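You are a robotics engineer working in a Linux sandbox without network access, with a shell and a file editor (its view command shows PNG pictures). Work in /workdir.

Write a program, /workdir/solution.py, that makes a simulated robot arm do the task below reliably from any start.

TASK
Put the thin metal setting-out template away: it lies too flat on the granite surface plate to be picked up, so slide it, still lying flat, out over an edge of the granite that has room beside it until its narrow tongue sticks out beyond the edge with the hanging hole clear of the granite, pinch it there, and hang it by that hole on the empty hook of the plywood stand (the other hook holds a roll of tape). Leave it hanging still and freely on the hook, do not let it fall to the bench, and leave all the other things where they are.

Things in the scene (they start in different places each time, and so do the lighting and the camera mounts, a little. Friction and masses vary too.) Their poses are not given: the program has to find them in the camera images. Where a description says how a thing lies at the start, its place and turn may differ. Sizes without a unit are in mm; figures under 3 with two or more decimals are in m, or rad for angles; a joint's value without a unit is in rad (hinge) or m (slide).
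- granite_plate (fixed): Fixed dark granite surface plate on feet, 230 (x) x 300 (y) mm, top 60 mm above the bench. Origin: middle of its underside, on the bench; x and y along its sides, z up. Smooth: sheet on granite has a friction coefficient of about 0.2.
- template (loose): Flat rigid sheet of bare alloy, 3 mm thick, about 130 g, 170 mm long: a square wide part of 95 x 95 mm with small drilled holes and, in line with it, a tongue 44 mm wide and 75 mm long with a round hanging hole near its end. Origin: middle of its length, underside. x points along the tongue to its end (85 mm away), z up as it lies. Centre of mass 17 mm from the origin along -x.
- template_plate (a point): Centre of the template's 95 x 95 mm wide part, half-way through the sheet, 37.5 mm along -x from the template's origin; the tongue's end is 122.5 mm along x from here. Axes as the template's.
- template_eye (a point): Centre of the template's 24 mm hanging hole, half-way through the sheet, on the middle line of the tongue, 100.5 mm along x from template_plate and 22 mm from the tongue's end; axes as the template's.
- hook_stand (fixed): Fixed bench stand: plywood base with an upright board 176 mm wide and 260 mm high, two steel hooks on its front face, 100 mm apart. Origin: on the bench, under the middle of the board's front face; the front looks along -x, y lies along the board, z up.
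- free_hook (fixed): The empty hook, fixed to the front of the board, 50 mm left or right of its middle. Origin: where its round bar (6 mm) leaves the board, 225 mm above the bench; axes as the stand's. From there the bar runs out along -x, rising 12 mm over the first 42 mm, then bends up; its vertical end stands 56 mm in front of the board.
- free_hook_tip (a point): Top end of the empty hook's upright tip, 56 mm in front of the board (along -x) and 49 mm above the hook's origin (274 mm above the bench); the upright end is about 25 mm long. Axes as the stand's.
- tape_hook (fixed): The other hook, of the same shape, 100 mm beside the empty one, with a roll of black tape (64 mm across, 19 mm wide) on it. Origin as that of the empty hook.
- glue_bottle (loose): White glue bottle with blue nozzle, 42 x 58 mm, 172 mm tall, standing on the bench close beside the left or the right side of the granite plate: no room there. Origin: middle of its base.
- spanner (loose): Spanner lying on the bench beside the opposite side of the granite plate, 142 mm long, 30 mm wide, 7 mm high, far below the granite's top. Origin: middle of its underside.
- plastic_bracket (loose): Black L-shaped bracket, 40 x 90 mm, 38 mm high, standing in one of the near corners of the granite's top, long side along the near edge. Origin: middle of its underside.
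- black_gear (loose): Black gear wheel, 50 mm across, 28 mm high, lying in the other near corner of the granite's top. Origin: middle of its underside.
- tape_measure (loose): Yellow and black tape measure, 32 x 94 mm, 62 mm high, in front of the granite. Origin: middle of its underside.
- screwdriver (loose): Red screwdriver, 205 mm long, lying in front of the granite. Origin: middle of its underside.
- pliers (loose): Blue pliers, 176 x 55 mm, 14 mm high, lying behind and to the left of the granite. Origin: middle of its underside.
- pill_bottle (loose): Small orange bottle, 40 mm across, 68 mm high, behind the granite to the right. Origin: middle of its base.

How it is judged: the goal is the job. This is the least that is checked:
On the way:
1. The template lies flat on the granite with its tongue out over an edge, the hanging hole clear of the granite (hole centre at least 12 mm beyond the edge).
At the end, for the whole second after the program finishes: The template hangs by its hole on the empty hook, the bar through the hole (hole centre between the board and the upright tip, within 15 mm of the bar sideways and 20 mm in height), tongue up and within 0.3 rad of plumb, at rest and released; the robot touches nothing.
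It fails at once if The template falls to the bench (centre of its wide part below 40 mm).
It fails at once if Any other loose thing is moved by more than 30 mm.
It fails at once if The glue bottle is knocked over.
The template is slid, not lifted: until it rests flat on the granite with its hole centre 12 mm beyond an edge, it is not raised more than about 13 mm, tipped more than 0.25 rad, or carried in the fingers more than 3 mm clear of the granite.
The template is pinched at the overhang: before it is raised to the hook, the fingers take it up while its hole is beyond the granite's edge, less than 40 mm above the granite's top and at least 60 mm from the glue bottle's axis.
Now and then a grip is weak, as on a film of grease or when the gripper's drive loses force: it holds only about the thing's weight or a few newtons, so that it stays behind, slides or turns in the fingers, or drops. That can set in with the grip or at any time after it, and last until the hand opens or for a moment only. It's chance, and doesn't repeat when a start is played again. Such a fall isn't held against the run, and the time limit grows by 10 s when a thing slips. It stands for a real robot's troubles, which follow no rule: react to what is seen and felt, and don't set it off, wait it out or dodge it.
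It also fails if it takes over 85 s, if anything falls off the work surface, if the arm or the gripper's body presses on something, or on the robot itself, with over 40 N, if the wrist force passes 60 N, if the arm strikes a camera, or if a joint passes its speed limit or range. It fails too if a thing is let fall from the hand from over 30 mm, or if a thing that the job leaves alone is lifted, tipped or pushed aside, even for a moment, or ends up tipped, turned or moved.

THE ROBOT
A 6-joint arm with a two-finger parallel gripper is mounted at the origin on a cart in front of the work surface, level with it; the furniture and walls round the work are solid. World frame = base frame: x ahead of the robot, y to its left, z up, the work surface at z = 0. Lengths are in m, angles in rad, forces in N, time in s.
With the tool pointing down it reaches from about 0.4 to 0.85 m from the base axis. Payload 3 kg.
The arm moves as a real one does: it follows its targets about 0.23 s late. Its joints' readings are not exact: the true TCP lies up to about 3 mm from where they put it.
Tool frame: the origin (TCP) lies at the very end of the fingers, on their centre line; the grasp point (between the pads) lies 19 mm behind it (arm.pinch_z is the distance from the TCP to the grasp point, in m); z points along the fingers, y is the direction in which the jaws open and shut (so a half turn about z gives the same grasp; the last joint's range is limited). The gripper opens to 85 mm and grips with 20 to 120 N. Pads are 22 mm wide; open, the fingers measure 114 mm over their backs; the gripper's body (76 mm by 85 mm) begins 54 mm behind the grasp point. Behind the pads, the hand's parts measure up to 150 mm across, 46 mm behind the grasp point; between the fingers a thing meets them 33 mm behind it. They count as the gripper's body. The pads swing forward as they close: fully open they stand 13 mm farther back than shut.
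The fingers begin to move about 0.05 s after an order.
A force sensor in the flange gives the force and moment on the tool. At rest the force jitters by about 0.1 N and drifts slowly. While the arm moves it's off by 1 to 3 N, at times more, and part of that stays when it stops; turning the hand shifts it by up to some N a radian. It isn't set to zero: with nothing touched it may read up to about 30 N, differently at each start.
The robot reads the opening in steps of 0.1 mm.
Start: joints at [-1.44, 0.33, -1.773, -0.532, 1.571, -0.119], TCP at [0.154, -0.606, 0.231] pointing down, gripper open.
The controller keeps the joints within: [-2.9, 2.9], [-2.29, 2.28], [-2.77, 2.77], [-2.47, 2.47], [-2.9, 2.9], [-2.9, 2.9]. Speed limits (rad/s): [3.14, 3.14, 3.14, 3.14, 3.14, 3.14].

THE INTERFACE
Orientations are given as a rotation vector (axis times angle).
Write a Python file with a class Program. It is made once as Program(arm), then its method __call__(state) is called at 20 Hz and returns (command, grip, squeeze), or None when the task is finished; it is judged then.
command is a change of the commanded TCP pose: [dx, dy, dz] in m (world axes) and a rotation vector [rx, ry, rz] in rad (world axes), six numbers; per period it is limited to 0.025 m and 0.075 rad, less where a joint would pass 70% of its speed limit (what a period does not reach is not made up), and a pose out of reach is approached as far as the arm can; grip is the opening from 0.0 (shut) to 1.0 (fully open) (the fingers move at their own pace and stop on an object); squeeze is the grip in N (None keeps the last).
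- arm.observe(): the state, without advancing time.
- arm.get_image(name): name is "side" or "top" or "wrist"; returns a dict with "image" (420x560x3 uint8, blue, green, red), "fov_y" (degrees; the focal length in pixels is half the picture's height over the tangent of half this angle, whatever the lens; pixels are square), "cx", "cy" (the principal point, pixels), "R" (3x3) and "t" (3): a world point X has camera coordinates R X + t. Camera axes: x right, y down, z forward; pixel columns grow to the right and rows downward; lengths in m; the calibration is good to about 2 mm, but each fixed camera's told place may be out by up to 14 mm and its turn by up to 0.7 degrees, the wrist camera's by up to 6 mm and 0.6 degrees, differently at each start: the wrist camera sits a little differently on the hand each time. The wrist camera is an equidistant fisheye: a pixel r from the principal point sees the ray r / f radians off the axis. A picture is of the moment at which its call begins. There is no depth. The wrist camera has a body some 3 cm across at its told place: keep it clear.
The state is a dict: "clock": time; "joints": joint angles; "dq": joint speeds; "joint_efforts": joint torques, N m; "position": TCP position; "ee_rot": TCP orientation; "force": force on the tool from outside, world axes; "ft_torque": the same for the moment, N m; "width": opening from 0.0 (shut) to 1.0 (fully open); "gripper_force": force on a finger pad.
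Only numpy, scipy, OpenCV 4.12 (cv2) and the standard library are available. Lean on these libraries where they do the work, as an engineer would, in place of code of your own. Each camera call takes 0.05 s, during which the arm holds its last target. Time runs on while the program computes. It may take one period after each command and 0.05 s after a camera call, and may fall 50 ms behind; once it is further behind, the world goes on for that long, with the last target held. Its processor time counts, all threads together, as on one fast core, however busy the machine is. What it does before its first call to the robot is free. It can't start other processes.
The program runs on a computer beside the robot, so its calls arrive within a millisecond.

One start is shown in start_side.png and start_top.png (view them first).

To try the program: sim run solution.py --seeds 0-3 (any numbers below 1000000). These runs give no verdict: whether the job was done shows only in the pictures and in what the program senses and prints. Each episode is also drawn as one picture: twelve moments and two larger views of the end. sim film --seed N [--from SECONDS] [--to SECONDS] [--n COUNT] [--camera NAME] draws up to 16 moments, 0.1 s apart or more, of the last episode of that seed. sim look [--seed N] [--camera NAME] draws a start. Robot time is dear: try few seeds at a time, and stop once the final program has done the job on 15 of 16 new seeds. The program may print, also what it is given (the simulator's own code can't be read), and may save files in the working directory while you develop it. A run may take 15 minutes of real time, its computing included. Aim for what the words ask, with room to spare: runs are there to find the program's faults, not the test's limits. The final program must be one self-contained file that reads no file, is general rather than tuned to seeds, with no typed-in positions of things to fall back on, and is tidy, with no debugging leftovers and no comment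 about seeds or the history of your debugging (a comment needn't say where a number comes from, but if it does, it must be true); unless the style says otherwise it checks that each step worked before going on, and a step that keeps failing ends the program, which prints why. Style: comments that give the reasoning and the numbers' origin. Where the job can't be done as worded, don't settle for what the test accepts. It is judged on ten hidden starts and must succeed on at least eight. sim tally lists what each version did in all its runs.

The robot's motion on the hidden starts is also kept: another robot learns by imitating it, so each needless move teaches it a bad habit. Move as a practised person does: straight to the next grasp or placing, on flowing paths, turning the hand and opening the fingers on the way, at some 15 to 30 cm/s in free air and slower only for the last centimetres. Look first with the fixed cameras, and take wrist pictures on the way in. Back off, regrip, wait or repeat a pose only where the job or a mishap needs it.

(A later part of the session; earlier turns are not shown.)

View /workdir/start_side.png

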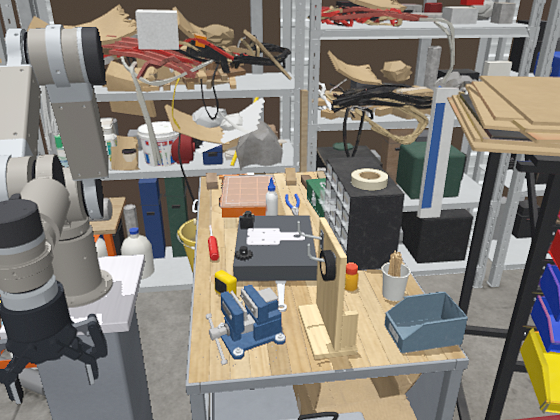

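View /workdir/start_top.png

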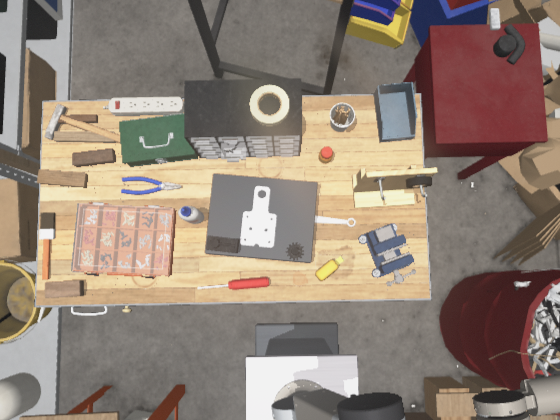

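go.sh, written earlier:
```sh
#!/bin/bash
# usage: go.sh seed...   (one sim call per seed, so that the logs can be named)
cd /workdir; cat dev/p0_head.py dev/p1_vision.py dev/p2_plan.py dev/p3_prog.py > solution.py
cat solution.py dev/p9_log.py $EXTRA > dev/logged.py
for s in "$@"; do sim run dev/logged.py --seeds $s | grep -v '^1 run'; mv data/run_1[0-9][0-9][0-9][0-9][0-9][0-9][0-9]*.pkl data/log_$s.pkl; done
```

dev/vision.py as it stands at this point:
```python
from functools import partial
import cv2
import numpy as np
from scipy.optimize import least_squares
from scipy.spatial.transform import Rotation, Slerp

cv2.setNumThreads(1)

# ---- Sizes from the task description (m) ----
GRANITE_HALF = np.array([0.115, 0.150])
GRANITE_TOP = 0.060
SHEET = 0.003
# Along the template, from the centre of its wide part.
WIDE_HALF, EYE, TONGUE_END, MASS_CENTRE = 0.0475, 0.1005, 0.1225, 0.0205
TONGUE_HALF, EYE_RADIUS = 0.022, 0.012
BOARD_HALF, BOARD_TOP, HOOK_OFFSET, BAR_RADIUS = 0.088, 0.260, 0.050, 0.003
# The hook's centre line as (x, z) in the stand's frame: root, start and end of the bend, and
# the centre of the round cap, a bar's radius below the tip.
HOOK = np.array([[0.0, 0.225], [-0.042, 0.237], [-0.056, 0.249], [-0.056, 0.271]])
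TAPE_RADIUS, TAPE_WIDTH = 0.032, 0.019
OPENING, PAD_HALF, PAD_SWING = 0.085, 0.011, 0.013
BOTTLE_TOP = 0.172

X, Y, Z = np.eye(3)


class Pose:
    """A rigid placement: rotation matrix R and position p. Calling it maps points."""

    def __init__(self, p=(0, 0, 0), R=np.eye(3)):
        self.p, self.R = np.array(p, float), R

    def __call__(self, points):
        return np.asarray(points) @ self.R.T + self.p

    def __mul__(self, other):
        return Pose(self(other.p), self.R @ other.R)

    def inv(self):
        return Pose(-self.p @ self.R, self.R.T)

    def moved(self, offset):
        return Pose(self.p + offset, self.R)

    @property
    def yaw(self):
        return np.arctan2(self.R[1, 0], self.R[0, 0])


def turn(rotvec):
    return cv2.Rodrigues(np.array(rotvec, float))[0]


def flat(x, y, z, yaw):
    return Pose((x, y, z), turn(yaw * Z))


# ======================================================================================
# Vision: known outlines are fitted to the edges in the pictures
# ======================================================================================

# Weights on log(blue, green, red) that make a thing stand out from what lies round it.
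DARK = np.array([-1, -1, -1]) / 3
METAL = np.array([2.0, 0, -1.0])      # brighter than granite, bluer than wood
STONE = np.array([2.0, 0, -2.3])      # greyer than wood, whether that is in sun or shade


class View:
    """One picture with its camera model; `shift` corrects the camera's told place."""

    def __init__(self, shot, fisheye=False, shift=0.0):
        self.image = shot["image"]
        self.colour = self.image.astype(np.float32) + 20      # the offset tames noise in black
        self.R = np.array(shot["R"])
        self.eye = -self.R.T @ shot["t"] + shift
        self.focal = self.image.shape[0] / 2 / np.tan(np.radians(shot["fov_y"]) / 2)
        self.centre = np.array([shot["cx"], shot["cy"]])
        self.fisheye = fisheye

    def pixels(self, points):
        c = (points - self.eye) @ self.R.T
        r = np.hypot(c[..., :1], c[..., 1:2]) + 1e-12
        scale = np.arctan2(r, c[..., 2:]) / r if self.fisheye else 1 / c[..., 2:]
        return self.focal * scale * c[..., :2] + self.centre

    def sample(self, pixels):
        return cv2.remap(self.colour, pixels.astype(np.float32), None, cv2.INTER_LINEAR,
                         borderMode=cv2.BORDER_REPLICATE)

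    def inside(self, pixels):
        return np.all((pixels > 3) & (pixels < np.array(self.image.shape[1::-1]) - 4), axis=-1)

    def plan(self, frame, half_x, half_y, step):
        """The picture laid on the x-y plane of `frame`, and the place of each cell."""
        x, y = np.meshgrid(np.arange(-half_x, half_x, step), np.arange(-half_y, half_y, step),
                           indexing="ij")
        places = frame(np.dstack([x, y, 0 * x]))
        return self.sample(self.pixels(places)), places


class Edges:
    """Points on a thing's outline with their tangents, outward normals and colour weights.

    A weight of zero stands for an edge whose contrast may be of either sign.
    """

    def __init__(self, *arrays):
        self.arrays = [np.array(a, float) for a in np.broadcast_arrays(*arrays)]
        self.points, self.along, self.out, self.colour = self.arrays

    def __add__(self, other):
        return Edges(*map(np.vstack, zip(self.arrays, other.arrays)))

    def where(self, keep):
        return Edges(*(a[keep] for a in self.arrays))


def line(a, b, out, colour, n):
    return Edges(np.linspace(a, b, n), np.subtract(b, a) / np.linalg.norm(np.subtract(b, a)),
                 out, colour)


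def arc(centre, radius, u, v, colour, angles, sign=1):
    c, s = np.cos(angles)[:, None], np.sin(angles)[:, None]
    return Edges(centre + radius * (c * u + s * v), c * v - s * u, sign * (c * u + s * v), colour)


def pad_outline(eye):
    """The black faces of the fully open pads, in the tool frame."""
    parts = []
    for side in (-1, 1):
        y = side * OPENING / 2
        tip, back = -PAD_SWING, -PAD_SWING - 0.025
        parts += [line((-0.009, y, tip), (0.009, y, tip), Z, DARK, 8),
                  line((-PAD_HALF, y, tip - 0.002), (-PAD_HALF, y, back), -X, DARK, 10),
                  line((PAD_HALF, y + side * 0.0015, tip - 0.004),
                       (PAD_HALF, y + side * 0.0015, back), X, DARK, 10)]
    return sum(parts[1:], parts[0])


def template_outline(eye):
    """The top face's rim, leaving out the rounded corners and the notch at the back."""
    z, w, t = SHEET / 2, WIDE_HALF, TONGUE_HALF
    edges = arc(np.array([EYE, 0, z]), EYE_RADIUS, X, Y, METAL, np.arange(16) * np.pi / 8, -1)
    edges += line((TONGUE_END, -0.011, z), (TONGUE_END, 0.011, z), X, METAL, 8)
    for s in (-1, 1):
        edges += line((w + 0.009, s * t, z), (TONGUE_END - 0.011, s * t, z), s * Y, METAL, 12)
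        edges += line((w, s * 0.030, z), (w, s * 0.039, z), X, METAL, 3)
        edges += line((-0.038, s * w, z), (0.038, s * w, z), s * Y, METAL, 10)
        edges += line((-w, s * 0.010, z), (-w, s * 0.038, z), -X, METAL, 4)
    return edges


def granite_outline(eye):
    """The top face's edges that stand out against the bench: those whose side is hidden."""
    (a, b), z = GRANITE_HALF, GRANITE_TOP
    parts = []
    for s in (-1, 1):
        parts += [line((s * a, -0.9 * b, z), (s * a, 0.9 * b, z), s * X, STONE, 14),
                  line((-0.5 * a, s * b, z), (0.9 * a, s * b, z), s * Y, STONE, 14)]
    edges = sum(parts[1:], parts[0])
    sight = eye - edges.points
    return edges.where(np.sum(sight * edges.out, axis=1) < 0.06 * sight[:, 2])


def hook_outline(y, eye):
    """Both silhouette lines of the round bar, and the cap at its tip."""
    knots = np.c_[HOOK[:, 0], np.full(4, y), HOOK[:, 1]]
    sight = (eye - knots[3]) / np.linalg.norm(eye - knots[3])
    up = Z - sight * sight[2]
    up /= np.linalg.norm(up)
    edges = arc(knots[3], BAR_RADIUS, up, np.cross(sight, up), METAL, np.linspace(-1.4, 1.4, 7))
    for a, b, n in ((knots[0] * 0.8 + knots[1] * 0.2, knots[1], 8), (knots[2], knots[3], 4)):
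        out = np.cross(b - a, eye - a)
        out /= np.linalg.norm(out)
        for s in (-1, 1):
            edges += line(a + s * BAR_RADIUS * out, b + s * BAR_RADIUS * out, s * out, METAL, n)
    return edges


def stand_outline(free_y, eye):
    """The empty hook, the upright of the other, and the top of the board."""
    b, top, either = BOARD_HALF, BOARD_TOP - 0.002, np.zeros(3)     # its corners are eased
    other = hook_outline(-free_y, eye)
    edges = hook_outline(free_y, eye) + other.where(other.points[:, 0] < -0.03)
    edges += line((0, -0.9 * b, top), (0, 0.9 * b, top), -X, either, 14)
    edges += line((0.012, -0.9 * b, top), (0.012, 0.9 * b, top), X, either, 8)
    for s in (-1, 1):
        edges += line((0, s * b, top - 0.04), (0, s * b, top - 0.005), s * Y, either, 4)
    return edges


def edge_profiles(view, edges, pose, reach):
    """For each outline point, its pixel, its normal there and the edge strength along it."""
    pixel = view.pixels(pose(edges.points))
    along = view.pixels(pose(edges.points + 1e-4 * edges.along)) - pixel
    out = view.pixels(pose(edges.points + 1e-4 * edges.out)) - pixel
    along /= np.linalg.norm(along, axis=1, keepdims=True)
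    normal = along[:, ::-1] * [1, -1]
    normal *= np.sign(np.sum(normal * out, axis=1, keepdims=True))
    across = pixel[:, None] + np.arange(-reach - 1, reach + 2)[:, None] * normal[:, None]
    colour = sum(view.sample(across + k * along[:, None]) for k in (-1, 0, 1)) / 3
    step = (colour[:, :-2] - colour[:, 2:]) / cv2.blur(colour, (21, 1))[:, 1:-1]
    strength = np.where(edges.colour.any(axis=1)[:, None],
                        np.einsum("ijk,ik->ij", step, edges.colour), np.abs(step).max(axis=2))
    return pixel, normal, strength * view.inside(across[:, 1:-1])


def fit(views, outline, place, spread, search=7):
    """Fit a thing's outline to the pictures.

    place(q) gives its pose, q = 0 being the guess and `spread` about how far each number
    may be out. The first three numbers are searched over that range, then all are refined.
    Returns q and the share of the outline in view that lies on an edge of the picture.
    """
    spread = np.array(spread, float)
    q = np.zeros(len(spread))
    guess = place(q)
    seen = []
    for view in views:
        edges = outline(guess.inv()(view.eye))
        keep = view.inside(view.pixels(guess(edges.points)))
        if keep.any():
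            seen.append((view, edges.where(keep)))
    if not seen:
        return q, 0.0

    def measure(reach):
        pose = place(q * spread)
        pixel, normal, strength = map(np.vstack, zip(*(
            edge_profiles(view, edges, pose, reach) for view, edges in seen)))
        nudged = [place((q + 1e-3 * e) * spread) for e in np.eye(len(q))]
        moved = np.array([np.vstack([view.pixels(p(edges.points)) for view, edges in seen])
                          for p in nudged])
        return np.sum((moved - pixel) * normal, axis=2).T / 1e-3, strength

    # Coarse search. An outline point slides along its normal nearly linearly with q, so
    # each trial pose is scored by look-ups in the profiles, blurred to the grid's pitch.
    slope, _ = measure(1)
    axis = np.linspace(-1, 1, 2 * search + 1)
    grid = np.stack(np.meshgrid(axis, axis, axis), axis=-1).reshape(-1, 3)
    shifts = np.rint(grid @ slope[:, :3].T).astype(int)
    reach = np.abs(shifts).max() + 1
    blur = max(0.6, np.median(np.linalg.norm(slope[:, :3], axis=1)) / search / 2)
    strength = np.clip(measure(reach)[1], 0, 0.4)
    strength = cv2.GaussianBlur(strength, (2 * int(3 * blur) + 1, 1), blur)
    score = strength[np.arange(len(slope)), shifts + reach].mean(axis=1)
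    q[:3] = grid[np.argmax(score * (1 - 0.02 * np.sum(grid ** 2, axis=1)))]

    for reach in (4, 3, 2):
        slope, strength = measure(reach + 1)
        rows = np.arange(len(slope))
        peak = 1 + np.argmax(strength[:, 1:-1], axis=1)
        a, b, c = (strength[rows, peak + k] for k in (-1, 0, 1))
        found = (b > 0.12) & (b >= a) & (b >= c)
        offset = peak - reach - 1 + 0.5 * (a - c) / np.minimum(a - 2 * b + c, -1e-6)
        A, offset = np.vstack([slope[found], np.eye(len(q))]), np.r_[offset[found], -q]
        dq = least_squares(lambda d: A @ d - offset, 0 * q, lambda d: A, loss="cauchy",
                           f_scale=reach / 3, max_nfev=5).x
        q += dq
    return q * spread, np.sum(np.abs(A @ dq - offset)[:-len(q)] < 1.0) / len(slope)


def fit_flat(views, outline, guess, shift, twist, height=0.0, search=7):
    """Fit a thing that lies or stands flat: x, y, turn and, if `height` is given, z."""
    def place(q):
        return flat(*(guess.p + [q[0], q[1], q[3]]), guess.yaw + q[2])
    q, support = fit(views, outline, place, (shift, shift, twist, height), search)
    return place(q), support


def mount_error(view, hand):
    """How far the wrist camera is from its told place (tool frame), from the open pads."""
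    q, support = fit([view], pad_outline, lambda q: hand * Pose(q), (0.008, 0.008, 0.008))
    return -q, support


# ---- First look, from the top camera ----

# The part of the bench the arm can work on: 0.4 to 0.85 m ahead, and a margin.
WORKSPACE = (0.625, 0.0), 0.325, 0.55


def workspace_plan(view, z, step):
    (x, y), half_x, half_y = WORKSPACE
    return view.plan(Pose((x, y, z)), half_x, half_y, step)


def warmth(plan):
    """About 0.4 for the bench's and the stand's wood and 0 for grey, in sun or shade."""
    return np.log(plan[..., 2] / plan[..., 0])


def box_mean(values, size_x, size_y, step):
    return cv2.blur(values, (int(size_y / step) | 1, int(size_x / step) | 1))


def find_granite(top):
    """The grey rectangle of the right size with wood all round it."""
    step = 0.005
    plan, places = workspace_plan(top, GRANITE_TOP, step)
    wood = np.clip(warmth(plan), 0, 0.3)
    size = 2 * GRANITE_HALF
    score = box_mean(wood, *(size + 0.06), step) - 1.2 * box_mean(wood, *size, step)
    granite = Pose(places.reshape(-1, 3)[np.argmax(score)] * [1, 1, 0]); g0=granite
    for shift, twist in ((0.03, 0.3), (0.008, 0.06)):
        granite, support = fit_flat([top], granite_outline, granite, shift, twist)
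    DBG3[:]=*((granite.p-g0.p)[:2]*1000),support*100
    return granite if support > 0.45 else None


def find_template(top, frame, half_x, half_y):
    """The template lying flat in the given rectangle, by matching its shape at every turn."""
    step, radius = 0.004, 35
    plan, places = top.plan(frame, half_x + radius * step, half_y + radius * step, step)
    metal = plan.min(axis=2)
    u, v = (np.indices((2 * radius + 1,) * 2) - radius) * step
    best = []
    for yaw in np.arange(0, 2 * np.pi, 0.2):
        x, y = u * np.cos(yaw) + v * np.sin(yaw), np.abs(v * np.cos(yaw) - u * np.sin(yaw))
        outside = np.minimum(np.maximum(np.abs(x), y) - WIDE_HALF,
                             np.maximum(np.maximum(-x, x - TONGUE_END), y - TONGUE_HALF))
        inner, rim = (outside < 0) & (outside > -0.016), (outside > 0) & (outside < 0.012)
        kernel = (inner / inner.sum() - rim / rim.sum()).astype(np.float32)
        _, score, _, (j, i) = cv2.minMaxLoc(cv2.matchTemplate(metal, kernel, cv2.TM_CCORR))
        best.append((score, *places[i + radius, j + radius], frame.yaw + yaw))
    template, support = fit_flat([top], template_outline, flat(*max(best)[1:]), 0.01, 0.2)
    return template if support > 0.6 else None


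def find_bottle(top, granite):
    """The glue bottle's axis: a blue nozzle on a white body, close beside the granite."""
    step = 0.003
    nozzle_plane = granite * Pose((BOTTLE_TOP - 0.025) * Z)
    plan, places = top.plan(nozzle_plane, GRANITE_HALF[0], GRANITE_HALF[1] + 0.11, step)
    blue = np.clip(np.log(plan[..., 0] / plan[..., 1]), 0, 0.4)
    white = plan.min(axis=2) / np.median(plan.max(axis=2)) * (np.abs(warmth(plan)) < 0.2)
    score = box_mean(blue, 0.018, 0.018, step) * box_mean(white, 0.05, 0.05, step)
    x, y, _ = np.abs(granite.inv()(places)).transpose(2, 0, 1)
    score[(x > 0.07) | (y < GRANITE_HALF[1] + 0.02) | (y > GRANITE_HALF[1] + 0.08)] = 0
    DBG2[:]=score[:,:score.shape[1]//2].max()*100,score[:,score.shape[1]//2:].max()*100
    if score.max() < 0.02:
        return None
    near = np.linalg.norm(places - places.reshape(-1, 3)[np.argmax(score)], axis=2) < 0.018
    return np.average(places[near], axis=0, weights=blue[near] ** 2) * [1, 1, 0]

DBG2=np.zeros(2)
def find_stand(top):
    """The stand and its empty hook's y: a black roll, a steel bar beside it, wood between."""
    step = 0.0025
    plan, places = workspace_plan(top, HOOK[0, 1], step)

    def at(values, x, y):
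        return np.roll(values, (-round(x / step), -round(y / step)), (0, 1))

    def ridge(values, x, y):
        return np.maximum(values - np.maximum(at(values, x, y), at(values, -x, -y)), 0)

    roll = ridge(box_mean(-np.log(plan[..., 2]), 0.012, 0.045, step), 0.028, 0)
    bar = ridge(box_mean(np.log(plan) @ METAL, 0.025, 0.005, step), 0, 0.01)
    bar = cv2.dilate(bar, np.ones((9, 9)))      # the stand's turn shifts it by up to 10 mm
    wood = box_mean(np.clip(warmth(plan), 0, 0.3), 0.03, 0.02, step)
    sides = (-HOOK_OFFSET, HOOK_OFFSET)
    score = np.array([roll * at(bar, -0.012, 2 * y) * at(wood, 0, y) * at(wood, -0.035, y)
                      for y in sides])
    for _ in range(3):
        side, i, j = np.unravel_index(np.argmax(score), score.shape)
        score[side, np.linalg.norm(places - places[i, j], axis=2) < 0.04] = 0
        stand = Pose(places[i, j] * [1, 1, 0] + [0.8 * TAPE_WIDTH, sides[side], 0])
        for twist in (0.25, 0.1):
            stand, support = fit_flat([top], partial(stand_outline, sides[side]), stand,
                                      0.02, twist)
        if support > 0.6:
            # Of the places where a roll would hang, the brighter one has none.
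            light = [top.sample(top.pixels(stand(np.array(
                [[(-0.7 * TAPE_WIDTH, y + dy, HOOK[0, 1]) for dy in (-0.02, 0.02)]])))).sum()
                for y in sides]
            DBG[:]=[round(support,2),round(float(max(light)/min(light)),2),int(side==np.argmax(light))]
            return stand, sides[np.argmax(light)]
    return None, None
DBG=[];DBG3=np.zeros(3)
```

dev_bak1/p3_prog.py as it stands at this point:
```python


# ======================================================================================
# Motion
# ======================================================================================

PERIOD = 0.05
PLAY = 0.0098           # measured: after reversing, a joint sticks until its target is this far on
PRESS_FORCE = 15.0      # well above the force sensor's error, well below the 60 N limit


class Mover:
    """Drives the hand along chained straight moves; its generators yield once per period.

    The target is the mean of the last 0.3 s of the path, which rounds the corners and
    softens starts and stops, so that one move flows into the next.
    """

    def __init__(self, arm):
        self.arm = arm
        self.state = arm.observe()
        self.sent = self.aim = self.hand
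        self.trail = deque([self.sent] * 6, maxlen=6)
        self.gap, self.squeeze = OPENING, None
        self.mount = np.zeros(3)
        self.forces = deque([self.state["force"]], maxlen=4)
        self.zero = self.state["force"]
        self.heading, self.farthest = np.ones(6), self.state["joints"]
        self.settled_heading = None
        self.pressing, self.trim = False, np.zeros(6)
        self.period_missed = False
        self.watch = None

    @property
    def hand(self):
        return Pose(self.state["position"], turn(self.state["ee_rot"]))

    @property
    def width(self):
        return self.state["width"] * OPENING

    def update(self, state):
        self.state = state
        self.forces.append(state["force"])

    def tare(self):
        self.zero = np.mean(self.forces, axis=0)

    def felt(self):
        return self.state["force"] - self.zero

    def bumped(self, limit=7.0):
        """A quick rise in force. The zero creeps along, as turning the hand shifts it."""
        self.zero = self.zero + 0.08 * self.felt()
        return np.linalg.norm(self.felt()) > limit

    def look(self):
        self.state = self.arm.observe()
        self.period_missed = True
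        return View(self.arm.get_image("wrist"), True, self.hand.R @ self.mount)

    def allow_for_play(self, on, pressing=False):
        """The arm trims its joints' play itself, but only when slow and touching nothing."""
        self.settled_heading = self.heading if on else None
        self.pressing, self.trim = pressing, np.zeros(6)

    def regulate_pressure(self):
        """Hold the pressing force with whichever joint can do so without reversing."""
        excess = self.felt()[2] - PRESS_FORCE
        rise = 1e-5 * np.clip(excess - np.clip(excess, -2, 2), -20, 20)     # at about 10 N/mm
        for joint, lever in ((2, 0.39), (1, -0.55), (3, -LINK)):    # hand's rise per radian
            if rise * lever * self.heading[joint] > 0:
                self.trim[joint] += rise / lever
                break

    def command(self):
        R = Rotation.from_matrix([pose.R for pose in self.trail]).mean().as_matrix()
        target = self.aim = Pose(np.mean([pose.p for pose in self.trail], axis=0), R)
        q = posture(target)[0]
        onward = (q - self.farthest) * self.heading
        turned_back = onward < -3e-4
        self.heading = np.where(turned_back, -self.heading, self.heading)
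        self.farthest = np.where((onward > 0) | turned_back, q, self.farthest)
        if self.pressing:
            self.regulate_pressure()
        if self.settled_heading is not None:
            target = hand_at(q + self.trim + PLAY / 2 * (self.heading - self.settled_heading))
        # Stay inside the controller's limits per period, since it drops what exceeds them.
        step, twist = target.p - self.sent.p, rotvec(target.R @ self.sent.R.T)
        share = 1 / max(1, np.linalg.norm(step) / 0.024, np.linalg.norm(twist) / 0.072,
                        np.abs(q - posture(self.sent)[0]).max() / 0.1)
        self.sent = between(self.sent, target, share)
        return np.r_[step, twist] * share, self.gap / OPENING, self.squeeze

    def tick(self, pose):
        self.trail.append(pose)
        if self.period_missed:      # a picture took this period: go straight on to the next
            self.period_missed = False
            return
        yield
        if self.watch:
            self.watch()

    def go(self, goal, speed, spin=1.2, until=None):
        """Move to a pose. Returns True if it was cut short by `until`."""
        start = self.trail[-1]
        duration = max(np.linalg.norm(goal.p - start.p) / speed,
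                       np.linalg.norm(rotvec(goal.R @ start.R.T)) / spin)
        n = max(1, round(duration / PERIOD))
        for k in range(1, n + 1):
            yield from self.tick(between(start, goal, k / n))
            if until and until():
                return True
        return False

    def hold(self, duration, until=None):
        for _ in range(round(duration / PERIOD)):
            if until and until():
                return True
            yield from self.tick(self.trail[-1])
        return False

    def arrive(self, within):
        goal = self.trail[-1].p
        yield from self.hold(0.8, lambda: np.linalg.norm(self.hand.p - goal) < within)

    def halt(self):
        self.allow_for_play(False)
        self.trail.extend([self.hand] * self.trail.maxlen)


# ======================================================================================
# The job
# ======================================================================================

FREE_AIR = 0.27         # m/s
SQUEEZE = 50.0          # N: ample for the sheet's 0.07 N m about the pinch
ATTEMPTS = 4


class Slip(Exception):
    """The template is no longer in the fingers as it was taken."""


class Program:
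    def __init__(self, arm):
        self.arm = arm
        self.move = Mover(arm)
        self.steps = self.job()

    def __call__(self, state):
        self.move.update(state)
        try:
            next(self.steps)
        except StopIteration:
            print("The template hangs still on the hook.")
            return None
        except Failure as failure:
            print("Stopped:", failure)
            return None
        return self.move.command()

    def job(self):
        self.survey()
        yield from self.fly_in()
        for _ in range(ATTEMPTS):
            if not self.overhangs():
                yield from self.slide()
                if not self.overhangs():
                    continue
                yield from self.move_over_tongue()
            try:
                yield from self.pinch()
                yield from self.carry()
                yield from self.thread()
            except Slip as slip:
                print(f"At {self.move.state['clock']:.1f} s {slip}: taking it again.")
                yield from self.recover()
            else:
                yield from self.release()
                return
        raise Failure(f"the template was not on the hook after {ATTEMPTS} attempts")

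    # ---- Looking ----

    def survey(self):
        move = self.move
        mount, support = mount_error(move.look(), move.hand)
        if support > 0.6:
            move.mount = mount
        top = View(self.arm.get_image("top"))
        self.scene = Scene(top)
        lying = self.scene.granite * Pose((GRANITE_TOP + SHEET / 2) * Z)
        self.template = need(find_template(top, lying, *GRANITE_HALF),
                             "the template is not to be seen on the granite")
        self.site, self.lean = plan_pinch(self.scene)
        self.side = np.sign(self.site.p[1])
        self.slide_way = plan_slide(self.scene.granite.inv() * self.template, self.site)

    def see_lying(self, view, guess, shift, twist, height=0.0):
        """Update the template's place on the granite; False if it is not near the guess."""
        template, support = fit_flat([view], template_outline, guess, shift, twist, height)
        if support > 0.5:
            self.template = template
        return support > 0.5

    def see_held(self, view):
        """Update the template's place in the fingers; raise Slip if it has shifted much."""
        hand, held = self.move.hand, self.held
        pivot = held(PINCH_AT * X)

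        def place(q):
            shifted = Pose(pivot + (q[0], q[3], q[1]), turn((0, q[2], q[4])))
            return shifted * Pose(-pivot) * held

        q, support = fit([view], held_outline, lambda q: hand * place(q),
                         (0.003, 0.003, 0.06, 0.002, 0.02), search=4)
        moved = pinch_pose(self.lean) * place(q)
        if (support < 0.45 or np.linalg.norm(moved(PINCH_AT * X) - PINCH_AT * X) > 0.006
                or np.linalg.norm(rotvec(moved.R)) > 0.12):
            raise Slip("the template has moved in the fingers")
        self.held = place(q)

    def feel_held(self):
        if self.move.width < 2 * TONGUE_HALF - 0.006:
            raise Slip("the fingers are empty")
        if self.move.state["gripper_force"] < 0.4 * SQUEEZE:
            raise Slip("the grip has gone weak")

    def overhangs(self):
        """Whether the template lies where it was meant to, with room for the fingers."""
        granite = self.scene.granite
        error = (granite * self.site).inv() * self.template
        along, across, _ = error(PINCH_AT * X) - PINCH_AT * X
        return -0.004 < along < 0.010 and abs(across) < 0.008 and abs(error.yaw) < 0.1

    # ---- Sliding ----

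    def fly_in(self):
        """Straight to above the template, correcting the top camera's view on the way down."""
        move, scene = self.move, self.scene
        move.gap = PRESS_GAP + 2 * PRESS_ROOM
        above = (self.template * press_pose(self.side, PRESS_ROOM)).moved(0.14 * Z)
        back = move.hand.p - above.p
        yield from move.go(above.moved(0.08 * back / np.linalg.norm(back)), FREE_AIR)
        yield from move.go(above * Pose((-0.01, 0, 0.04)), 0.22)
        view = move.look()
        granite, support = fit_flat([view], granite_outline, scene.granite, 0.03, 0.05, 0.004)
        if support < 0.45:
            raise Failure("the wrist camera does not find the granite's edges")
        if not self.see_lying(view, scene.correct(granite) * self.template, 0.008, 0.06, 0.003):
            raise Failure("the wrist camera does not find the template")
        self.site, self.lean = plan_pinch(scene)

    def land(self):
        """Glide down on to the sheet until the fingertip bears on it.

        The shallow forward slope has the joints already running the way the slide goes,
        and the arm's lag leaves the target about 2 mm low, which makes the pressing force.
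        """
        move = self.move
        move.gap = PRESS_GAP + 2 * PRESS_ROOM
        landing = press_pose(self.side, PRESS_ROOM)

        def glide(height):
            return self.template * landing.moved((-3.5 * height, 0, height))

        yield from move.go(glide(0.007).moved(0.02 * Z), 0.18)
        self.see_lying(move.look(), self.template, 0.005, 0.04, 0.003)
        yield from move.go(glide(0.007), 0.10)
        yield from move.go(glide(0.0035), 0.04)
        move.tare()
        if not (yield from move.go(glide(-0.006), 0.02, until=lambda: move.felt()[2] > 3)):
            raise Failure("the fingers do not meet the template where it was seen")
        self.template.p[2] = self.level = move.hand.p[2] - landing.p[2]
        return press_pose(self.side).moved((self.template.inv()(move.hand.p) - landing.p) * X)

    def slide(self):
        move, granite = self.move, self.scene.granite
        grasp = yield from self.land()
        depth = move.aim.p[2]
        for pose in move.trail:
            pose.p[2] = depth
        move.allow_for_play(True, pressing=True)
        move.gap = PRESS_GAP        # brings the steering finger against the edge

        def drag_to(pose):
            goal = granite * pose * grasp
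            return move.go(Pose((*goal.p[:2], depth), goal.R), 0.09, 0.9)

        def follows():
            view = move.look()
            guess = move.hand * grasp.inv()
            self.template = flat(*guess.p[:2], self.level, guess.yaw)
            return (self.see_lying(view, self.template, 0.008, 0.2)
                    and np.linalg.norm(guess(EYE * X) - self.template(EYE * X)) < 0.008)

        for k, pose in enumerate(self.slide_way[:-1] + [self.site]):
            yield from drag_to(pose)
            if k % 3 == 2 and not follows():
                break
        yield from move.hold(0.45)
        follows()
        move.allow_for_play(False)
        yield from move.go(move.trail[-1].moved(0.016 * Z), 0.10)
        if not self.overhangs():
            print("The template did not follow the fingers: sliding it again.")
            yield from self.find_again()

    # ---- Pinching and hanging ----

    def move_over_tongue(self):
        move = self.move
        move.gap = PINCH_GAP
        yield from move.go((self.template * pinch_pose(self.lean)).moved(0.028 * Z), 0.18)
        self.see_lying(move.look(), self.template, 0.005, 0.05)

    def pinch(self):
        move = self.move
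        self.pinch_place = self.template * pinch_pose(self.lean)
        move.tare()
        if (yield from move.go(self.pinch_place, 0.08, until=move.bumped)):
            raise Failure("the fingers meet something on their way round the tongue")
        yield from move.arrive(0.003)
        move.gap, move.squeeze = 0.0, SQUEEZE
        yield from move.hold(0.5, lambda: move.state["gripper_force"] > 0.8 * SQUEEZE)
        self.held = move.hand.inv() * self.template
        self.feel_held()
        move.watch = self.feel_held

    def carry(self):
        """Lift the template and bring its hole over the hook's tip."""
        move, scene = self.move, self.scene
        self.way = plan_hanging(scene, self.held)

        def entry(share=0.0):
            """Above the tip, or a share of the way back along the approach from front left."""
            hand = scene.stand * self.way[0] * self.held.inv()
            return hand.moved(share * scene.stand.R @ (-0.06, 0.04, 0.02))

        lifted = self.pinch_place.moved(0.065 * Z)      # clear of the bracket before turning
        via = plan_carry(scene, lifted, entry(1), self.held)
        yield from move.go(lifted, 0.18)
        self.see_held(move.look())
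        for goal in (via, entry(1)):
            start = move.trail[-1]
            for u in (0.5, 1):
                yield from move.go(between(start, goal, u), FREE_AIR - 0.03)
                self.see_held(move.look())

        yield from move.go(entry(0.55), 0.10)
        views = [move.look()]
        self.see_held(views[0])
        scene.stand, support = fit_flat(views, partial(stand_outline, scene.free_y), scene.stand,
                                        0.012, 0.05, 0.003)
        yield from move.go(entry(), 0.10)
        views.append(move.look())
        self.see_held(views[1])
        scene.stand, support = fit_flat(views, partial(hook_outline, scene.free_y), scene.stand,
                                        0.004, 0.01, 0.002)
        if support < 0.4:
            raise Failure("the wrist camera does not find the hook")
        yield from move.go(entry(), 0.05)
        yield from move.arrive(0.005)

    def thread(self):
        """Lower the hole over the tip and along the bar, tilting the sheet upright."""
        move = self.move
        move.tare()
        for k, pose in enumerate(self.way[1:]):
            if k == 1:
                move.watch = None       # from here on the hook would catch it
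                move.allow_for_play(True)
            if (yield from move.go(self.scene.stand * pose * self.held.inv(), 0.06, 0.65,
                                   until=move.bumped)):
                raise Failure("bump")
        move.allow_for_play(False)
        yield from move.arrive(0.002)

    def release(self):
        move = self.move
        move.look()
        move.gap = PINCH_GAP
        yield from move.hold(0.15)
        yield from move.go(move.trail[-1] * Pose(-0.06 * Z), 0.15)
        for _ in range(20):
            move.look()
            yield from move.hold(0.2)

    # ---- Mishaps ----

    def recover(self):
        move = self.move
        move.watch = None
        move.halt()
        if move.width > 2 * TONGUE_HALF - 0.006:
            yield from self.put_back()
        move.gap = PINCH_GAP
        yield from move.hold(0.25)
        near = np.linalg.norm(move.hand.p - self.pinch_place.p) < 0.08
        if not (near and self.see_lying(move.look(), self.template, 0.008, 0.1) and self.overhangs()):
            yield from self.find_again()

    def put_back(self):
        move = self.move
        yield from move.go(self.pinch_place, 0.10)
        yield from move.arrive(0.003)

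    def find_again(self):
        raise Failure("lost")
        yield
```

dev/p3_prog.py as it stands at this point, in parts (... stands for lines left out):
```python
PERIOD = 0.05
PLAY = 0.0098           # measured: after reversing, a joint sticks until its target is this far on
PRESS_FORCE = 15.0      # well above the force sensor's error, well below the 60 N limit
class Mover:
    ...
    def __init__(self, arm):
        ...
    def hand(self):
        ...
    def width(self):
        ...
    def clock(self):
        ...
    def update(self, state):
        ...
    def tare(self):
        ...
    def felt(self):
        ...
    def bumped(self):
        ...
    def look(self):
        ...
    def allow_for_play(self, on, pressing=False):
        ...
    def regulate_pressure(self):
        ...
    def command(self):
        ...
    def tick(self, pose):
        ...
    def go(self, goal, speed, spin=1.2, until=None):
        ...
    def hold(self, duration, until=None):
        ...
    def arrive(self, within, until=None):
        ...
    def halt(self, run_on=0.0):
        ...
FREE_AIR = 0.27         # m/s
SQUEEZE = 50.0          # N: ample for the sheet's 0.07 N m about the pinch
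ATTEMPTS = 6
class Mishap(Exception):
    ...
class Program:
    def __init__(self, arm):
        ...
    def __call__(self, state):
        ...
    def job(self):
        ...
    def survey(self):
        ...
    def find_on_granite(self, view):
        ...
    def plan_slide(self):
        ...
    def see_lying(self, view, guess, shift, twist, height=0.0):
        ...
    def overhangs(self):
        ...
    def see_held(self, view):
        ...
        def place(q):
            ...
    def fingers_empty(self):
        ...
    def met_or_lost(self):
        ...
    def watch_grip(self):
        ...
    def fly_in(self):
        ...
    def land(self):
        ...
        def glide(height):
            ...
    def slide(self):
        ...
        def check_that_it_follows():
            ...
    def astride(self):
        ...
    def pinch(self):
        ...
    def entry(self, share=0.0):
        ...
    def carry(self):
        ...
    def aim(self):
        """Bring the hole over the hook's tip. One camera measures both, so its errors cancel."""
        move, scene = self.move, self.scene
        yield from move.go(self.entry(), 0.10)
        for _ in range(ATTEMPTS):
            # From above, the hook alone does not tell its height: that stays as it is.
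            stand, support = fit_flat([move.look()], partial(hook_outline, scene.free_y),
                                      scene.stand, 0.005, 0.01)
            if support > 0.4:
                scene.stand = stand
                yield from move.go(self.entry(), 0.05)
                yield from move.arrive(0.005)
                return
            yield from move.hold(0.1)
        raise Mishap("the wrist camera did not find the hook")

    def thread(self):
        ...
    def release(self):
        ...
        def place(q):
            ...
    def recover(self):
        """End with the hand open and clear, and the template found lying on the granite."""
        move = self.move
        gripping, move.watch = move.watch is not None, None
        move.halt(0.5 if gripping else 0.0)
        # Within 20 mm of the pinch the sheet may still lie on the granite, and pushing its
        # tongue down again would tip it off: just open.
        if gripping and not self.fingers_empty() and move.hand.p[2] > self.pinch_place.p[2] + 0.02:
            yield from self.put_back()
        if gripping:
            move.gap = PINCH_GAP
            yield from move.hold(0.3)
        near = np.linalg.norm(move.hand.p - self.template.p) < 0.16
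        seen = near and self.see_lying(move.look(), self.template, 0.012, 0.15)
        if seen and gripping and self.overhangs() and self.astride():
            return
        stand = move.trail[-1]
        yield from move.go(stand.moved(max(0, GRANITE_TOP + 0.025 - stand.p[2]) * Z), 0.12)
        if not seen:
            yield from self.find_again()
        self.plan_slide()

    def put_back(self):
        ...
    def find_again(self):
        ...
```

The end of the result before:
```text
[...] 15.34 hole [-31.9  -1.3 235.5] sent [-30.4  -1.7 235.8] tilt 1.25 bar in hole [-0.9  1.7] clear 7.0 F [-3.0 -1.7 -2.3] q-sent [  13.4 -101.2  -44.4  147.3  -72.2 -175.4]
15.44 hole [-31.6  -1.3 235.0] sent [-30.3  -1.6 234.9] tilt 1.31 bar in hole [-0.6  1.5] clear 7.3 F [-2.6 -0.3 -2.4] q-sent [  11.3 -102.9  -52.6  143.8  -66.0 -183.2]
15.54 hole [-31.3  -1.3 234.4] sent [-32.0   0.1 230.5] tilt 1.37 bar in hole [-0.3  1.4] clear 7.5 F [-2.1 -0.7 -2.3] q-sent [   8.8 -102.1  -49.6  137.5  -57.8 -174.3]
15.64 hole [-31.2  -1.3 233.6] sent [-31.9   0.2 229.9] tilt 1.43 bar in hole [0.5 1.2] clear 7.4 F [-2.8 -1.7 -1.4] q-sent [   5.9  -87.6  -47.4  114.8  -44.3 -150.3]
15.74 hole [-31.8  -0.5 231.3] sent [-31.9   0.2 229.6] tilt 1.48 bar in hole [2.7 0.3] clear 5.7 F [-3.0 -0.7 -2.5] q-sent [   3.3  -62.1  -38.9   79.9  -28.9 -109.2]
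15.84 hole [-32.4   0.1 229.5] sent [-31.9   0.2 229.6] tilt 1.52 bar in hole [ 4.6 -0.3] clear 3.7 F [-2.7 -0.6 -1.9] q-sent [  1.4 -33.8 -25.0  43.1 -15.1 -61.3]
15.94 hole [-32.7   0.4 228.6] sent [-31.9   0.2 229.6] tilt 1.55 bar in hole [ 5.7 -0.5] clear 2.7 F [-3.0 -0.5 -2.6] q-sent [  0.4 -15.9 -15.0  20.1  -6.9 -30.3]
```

```bash
cd /workdir && python3 - <<'EOF'
p=open('dev/p1_vision.py').read()
p=p.replace('''    (a, b), z = GRANITE_HALF, GRANITE_TOP
''','''    (a, b), z = GRANITE_HALF, GRANITE_TOP - 0.004       # they are chamfered, as measured
''')
p=p.replace('''    edges = hook_outline(free_y, eye) + other.where(other.points[:, 0] < -0.03)
''','''    edges = hook_outline(free_y, eye) + other.where(other.points[:, 0] < -0.03)
''')
old=p[p.index('def stand_outline('):p.index('    edges += line((0, -0.9 * b, top)')]
p=p.replace(old,'''def hooks_outline(free_y, eye):
    """The empty hook, and what shows of the other in front of the tape."""
    other = hook_outline(-free_y, eye)
    return hook_outline(free_y, eye) + other.where(other.points[:, 0] < -0.03)


def stand_outline(free_y, eye):
    """The hooks and the top of the board."""
    b, top = BOARD_HALF, BOARD_TOP - 0.002      # its corners are eased
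    edges = hooks_outline(free_y, eye)
''')
open('dev/p1_vision.py','w').write(p)

p=open('dev/p3_prog.py').read()
p=p.replace('''        self.heading, self.farthest = np.ones(6), self.state["joints"]
        self.settled_heading = None
        self.pressing, self.trim = False, np.zeros(6)
''','''        self.heading, self.farthest = np.ones(6), self.state["joints"]
        self.slack = np.zeros(6)
        self.allow_for_play(False)
''')
p=p.replace('''        self.settled_heading = self.heading if on else None
        self.pressing, self.trim = pressing, np.zeros(6)
''','''        self.settled_slack = self.slack if on else None
        self.pressing, self.trim, self.offset = pressing, np.zeros(6), np.zeros(3)
''')
p=p.replace('''        target = self.aim = Pose(np.mean([pose.p for pose in self.trail], axis=0), R)
        q = posture(target)[0]
''','''        target = Pose(np.mean([pose.p for pose in self.trail], axis=0) + self.offset, R)
        q = posture(target)[0]
        self.slack = np.clip(self.slack + q - posture(self.aim)[0], -PLAY / 2, PLAY / 2)
        self.aim = target
''')
p=p.replace('''        if self.settled_heading is not None:
            target = hand_at(q + self.trim + PLAY / 2 * (self.heading - self.settled_heading))
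''','''        if self.settled_slack is not None:
            target = hand_at(q + self.trim + PLAY / 2 * self.heading - self.settled_slack)
''')
p=p.replace('''        granite, support = fit_flat([view], granite_outline, scene.granite, 0.03, 0.05, 0.004)
''','''        granite = scene.granite
        for shift, twist in ((0.03, 0.05), (0.005, 0.02)):
            granite, support = fit_flat([view], granite_outline, granite, shift, twist, 0.002)
''')
p=p.replace('''            # From above, the hook alone does not tell its height: that stays as it is.
            stand, support = fit_flat([move.look()], partial(hook_outline, scene.free_y),
                                      scene.stand, 0.005, 0.01)''','''            stand, support = fit_flat([move.look()], partial(hooks_outline, scene.free_y),
                                      scene.stand, 0.005, 0.02, 0.0015)''')
old=p[p.index('    def thread(self):'):p.index('    def release(self):')]
p=p.replace(old,'''    def thread(self):
        """Lower the hole over the tip and along the bar, tilting the sheet upright."""
        move, scene = self.move, self.scene
        yield from self.aim()
        track = np.vstack([np.linspace(a(EYE * X), b(EYE * X), 50) for a, b in pairwise(self.way)])

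        def hole():
            return (scene.stand.inv() * move.hand * self.held)(EYE * X)

        def guide():
            """The arm's lag takes the hole some 4 mm off its track: steer it back in 0.5 s."""
            miss = track - hole()
            move.offset += 0.1 * scene.stand.R @ miss[np.argmin(np.linalg.norm(miss, axis=1))]

        move.tare()
        move.allow_for_play(True)
        k, touches = 1, 0
        while k < len(self.way):
            if k > 1:
                move.watch = guide      # from here on the hook would catch it, should it slip
            goal = scene.stand * self.way[k] * self.held.inv()
            if not (yield from move.go(goal, 0.06, 0.65, until=self.met_or_lost)):
                k += 1
                continue
            move.halt()
            move.watch, touches = None, touches + 1
            if self.fingers_empty() or k == len(self.way) - 1:
                return                  # it has dropped on to the hook, or rests on the bar
            if hole()[2] > HOOK[3, 1] - 0.004:
                raise Mishap("the hole missed the hook's tip")
            if touches > ATTEMPTS:
                raise Failure("the template jams on the hook")
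            # The bar touches the hole's rim: give way to it.
            away = 0.003 * move.felt() / np.linalg.norm(move.felt())
            scene.stand = scene.stand.moved(away)
            yield from move.go(move.trail[-1].moved(away), 0.06)
            yield from move.hold(0.4)
        move.watch = None
        move.allow_for_play(False)
        if (yield from move.arrive(0.002, until=move.bumped)):
            move.halt()

''')
p=p.replace('''        gripping, move.watch = move.watch is not None, None
''','''        gripping, move.watch = move.gap == 0, None
''')
open('dev/p3_prog.py','w').write(p)
EOF
export OMP_NUM_THREADS=1; python3 dev/t3.py | wc -l; bash dev/go.sh 134 2 | grep -v held; python3 dev/t10.py 134 .26 2 | cut -c1-150;
```

```text
60
seed 134: ran (17.29 s, 0.09 s of it while the program computed)
  peaks (forces smoothed over 0.04 s; joint_speed as a share of its limit): {'wrist_N': 32.28, 'joint_speed': 0.42}
  printed:
    0.00 pad [ 3.9 -3.1  1.2] 0.93
    3.19 granite [ 2.2 16.2 -4.  -1.6] 0.91
    3.19 granite [-0.  0.  0. -0.] 0.93
    3.19 template [ 0.3 -0.3  2.2 -0.4] 0.91
    3.64 template [-0.  -0.4  2.1 -1.2] 0.98
    5.69 template [ 0.4  0.6 -3.4  0. ] 0.68
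    6.29 template [0.5 0.2 4.2 0. ] 0.75
    6.89 template [ 0.5 -0.1  5.1  0. ] 0.78
    7.74 template [ 0.2 -0.3  3.2  0. ] 0.73
    8.14 template [ -0.7  -1.7 -16.    0. ] 0.69
    11.49 stand [ 1.1 -1.5  1.8 -0.6] 0.76
    11.99 hooks [-0.  -0.7 -4.1 -1.5] 0.77
    15.49 template [14.5 -0.3 -4.2  1.1 -2.2 26.1] 0.73
    15.64 template [14.7 -0.4 -4.   1.2 -2.3 18. ] 0.72
    15.79 template [14.8 -0.5 -3.8  1.2 -1.  17.8] 0.72
    15.94 template [14.9 -0.5 -3.9  1.2 -2.3 17.6] 0.72
    The template hangs still on the hook.
    lean 0.26 side -1
seed 134 drawn, picture: /workdir/pics/film_26_134.png
seed 2: ran (17.95 s, 0.1 s of it while the program computed)
  peaks (forces smoothed over 0.04 s; joint_speed as a share of its limit): {'wrist_N': 28.64, 'joint_speed': 0.42}
  printed:
    0.00 pad [-3.3  1.8 -1.4] 0.96
    3.00 granite [-10.9  -6.7  -0.9  -1.2] 1.00
    3.00 granite [-0. -0.  0. -0.] 1.00
    3.00 template [-1.2  0.1  1.8 -0.6] 0.96
    3.45 template [-0.1 -0.4 -1.6 -1. ] 0.98
    5.45 template [ 0.5  1.2 -0.1  0. ] 0.80
    6.30 template [1.1 0.5 3.3 0. ] 0.84
    7.25 template [ 0.9 -0.7 12.   0. ] 0.66
    8.30 template [-0.1 -1.1 12.4  0. ] 0.74
    8.75 template [ -0.8  -1.  -22.3   0. ] 0.72
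    12.25 stand [-1.6  3.2 -1.1 -1.8] 0.71
    12.65 hooks [ -0.3  -0.4 -11.1  -1. ] 0.77
    16.15 template [15.2  0.4 -9.8  1.1  2.1 21.8] 0.77
    16.30 template [15.4  0.4 -4.5  1.2  1.9 18.8] 0.74
    16.45 template [15.4  0.5 -3.9  1.1  1.8 18.8] 0.74
    16.60 template [15.4  0.4 -4.2  1.1  1.5 18.8] 0.73
    The template hangs still on the hook.
    lean 0.26 side -1
seed 2 drawn, picture: /workdir/pics/film_27_2.png
0.7980769230769231 held [-0.8 -0.2 -2.3]
12.34 hole [-60.7   4.0 291.9] sent [-56.0   0.1 289.0] tilt 0.51 bar in hole [-6.9 -5.0] clear 15.9 F [ 1.7  2.6 -1.0] q-sent [ -1.4 -19.9 -18.4  -2.
12.44 hole [-58.0   1.6 290.9] sent [-56.4   6.1 283.7] tilt 0.51 bar in hole [-8.3 -2.0] clear 14.0 F [ 2.6  3.0 -0.9] q-sent [-10.6 -12.1   2.2   5.
12.59 hole [-57.4   0.5 288.1] sent [-56.5   6.1 277.2] tilt 0.50 bar in hole [-7.1 -0.8] clear 11.9 F [ 1.6  2.7 -0.4] q-sent [-12.9 -16.3   8.5  13.
12.69 hole [-56.8   0.5 286.8] sent [-56.7   6.1 270.7] tilt 0.50 bar in hole [-7.0 -0.6] clear 10.6 F [ 2.1  1.9 -0.6] q-sent [-13.6 -23.5  11.9  17.
12.84 hole [-55.4   2.2 281.5] sent [-57.8   2.4 262.2] tilt 0.50 bar in hole [-5.9 -2.0] clear 6.2 F [ 2.3  2.5 -0.4] q-sent [  3.6 -31.0  27.3  46.6
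12.94 hole [-55.8   3.6 275.0] sent [-57.7   1.8 257.4] tilt 0.49 bar in hole [-2.7 -3.5] clear 4.7 F [ 2.3  2.6 -0.7] q-sent [ 15.2 -38.5  51.4 107.2
13.04 hole [-56.3   3.9 268.0] sent [-57.3   1.1 253.5] tilt 0.49 bar in hole [-0.6 -3.9] clear 4.7 F [ 3.5  2.7 -0.6] q-sent [ 29.9 -51.2  81.8 188.6
13.14 hole [-55.6   4.9 262.4] sent [-56.9   0.3 249.9] tilt 0.51 bar in hole [-1.5 -4.8] clear 3.4 F [ 2.8  2.8 -0.8] q-sent [  42.9  -70.1  102.0  2
13.24 hole [-55.0   4.3 257.5] sent [-55.6  -0.5 246.9] tilt 0.55 bar in hole [-2.1 -4.0] clear 3.4 F [ 2.0  3.4 -0.5] q-sent [  48.3  -92.9  104.8  2
13.34 hole [-54.2   3.3 253.1] sent [-53.5  -1.4 244.4] tilt 0.60 bar in hole [-2.8 -2.9] clear 3.8 F [ 2.6  2.9 -0.9] q-sent [  49.5 -118.0   95.5  3
13.44 hole [-53.0   2.3 249.4] sent [-50.9  -1.8 242.2] tilt 0.66 bar in hole [-2.5 -2.0] clear 5.6 F [ 2.5  3.3 -0.6] q-sent [  48.5 -144.4   79.2  3
13.54 hole [-51.2   1.4 246.4] sent [-48.2  -2.1 239.9] tilt 0.72 bar in hole [-1.3 -1.3] clear 7.1 F [1.5 3.0 0.2] q-sent [  46.5 -170.2   59.3  353.
13.64 hole [-48.9   0.8 243.8] sent [-45.6  -2.3 238.1] tilt 0.78 bar in hole [-0.8 -0.7] clear 7.8 F [1.3 2.9 0.0] q-sent [  44.4 -191.7   37.2  356.
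13.74 hole [-46.2   0.2 241.6] sent [-40.8  -4.3 240.4] tilt 0.85 bar in hole [-0.7 -0.1] clear 8.1 F [ 1.9  2.3 -0.6] q-sent [  42.5 -207.9    3.6  3
13.84 hole [-42.9  -0.6 240.6] sent [-39.0  -4.1 239.3] tilt 0.92 bar in hole [-2.0  0.9] clear 6.8 F [ 1.7  2.8 -0.4] q-sent [  40.6 -219.7  -19.3  3
13.94 hole [-40.4  -0.9 239.3] sent [-37.5  -3.8 238.0] tilt 0.99 bar in hole [-2.7  1.2] clear 6.1 F [2.1 1.9 0.4] q-sent [  38.5 -229.0  -47.0  336.
14.04 hole [-38.9  -0.4 237.1] sent [-35.7  -3.6 235.7] tilt 1.05 bar in hole [-0.9  0.4] clear 7.2 F [ 1.9  1.7 -0.2] q-sent [  33.1 -217.3  -73.0  2
14.14 hole [-36.7  -0.6 236.4] sent [-33.0   0.1 231.5] tilt 1.12 bar in hole [-0.9  0.6] clear 7.1 F [0.9 2.2 0.2] q-sent [  14.9 -177.6  -75.1  226.
14.24 hole [-34.9   0.2 234.5] sent [-32.2   0.1 229.7] tilt 1.17 bar in hole [ 0.4 -0.1] clear 7.9 F [ 0.8  1.8 -0.4] q-sent [   8.7 -116.4  -58.1  1
14.34 hole [-33.4   2.0 231.7] sent [-32.0   0.1 229.3] tilt 1.21 bar in hole [ 2.6 -2.3] clear 5.1 F [ 1.0  2.7 -0.1] q-sent [  7.4 -62.2 -36.1  70.1
14.44 hole [-32.6   3.3 229.4] sent [-32.0   0.1 229.3] tilt 1.23 bar in hole [ 4.6 -3.6] clear 2.8 F [1.4 2.7 0.2] q-sent [  7.3 -29.0 -20.8  31.7 -1
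14.54 hole [-32.0   3.4 228.9] sent [-32.0   0.1 229.3] tilt 1.24 bar in hole [ 4.8 -3.7] clear 2.6 F [ 0.7  2.8 -0.1] q-sent [  6.1 -12.9 -11.0  13.5
14.64 hole [-31.9   2.1 229.2] sent [-32.0   0.1 229.3] tilt 1.25 bar in hole [ 4.7 -2.5] clear 3.5 F [ 1.0  2.4 -0.1] q-sent [ 3.7 -5.8 -5.4  5.5 -3.
```

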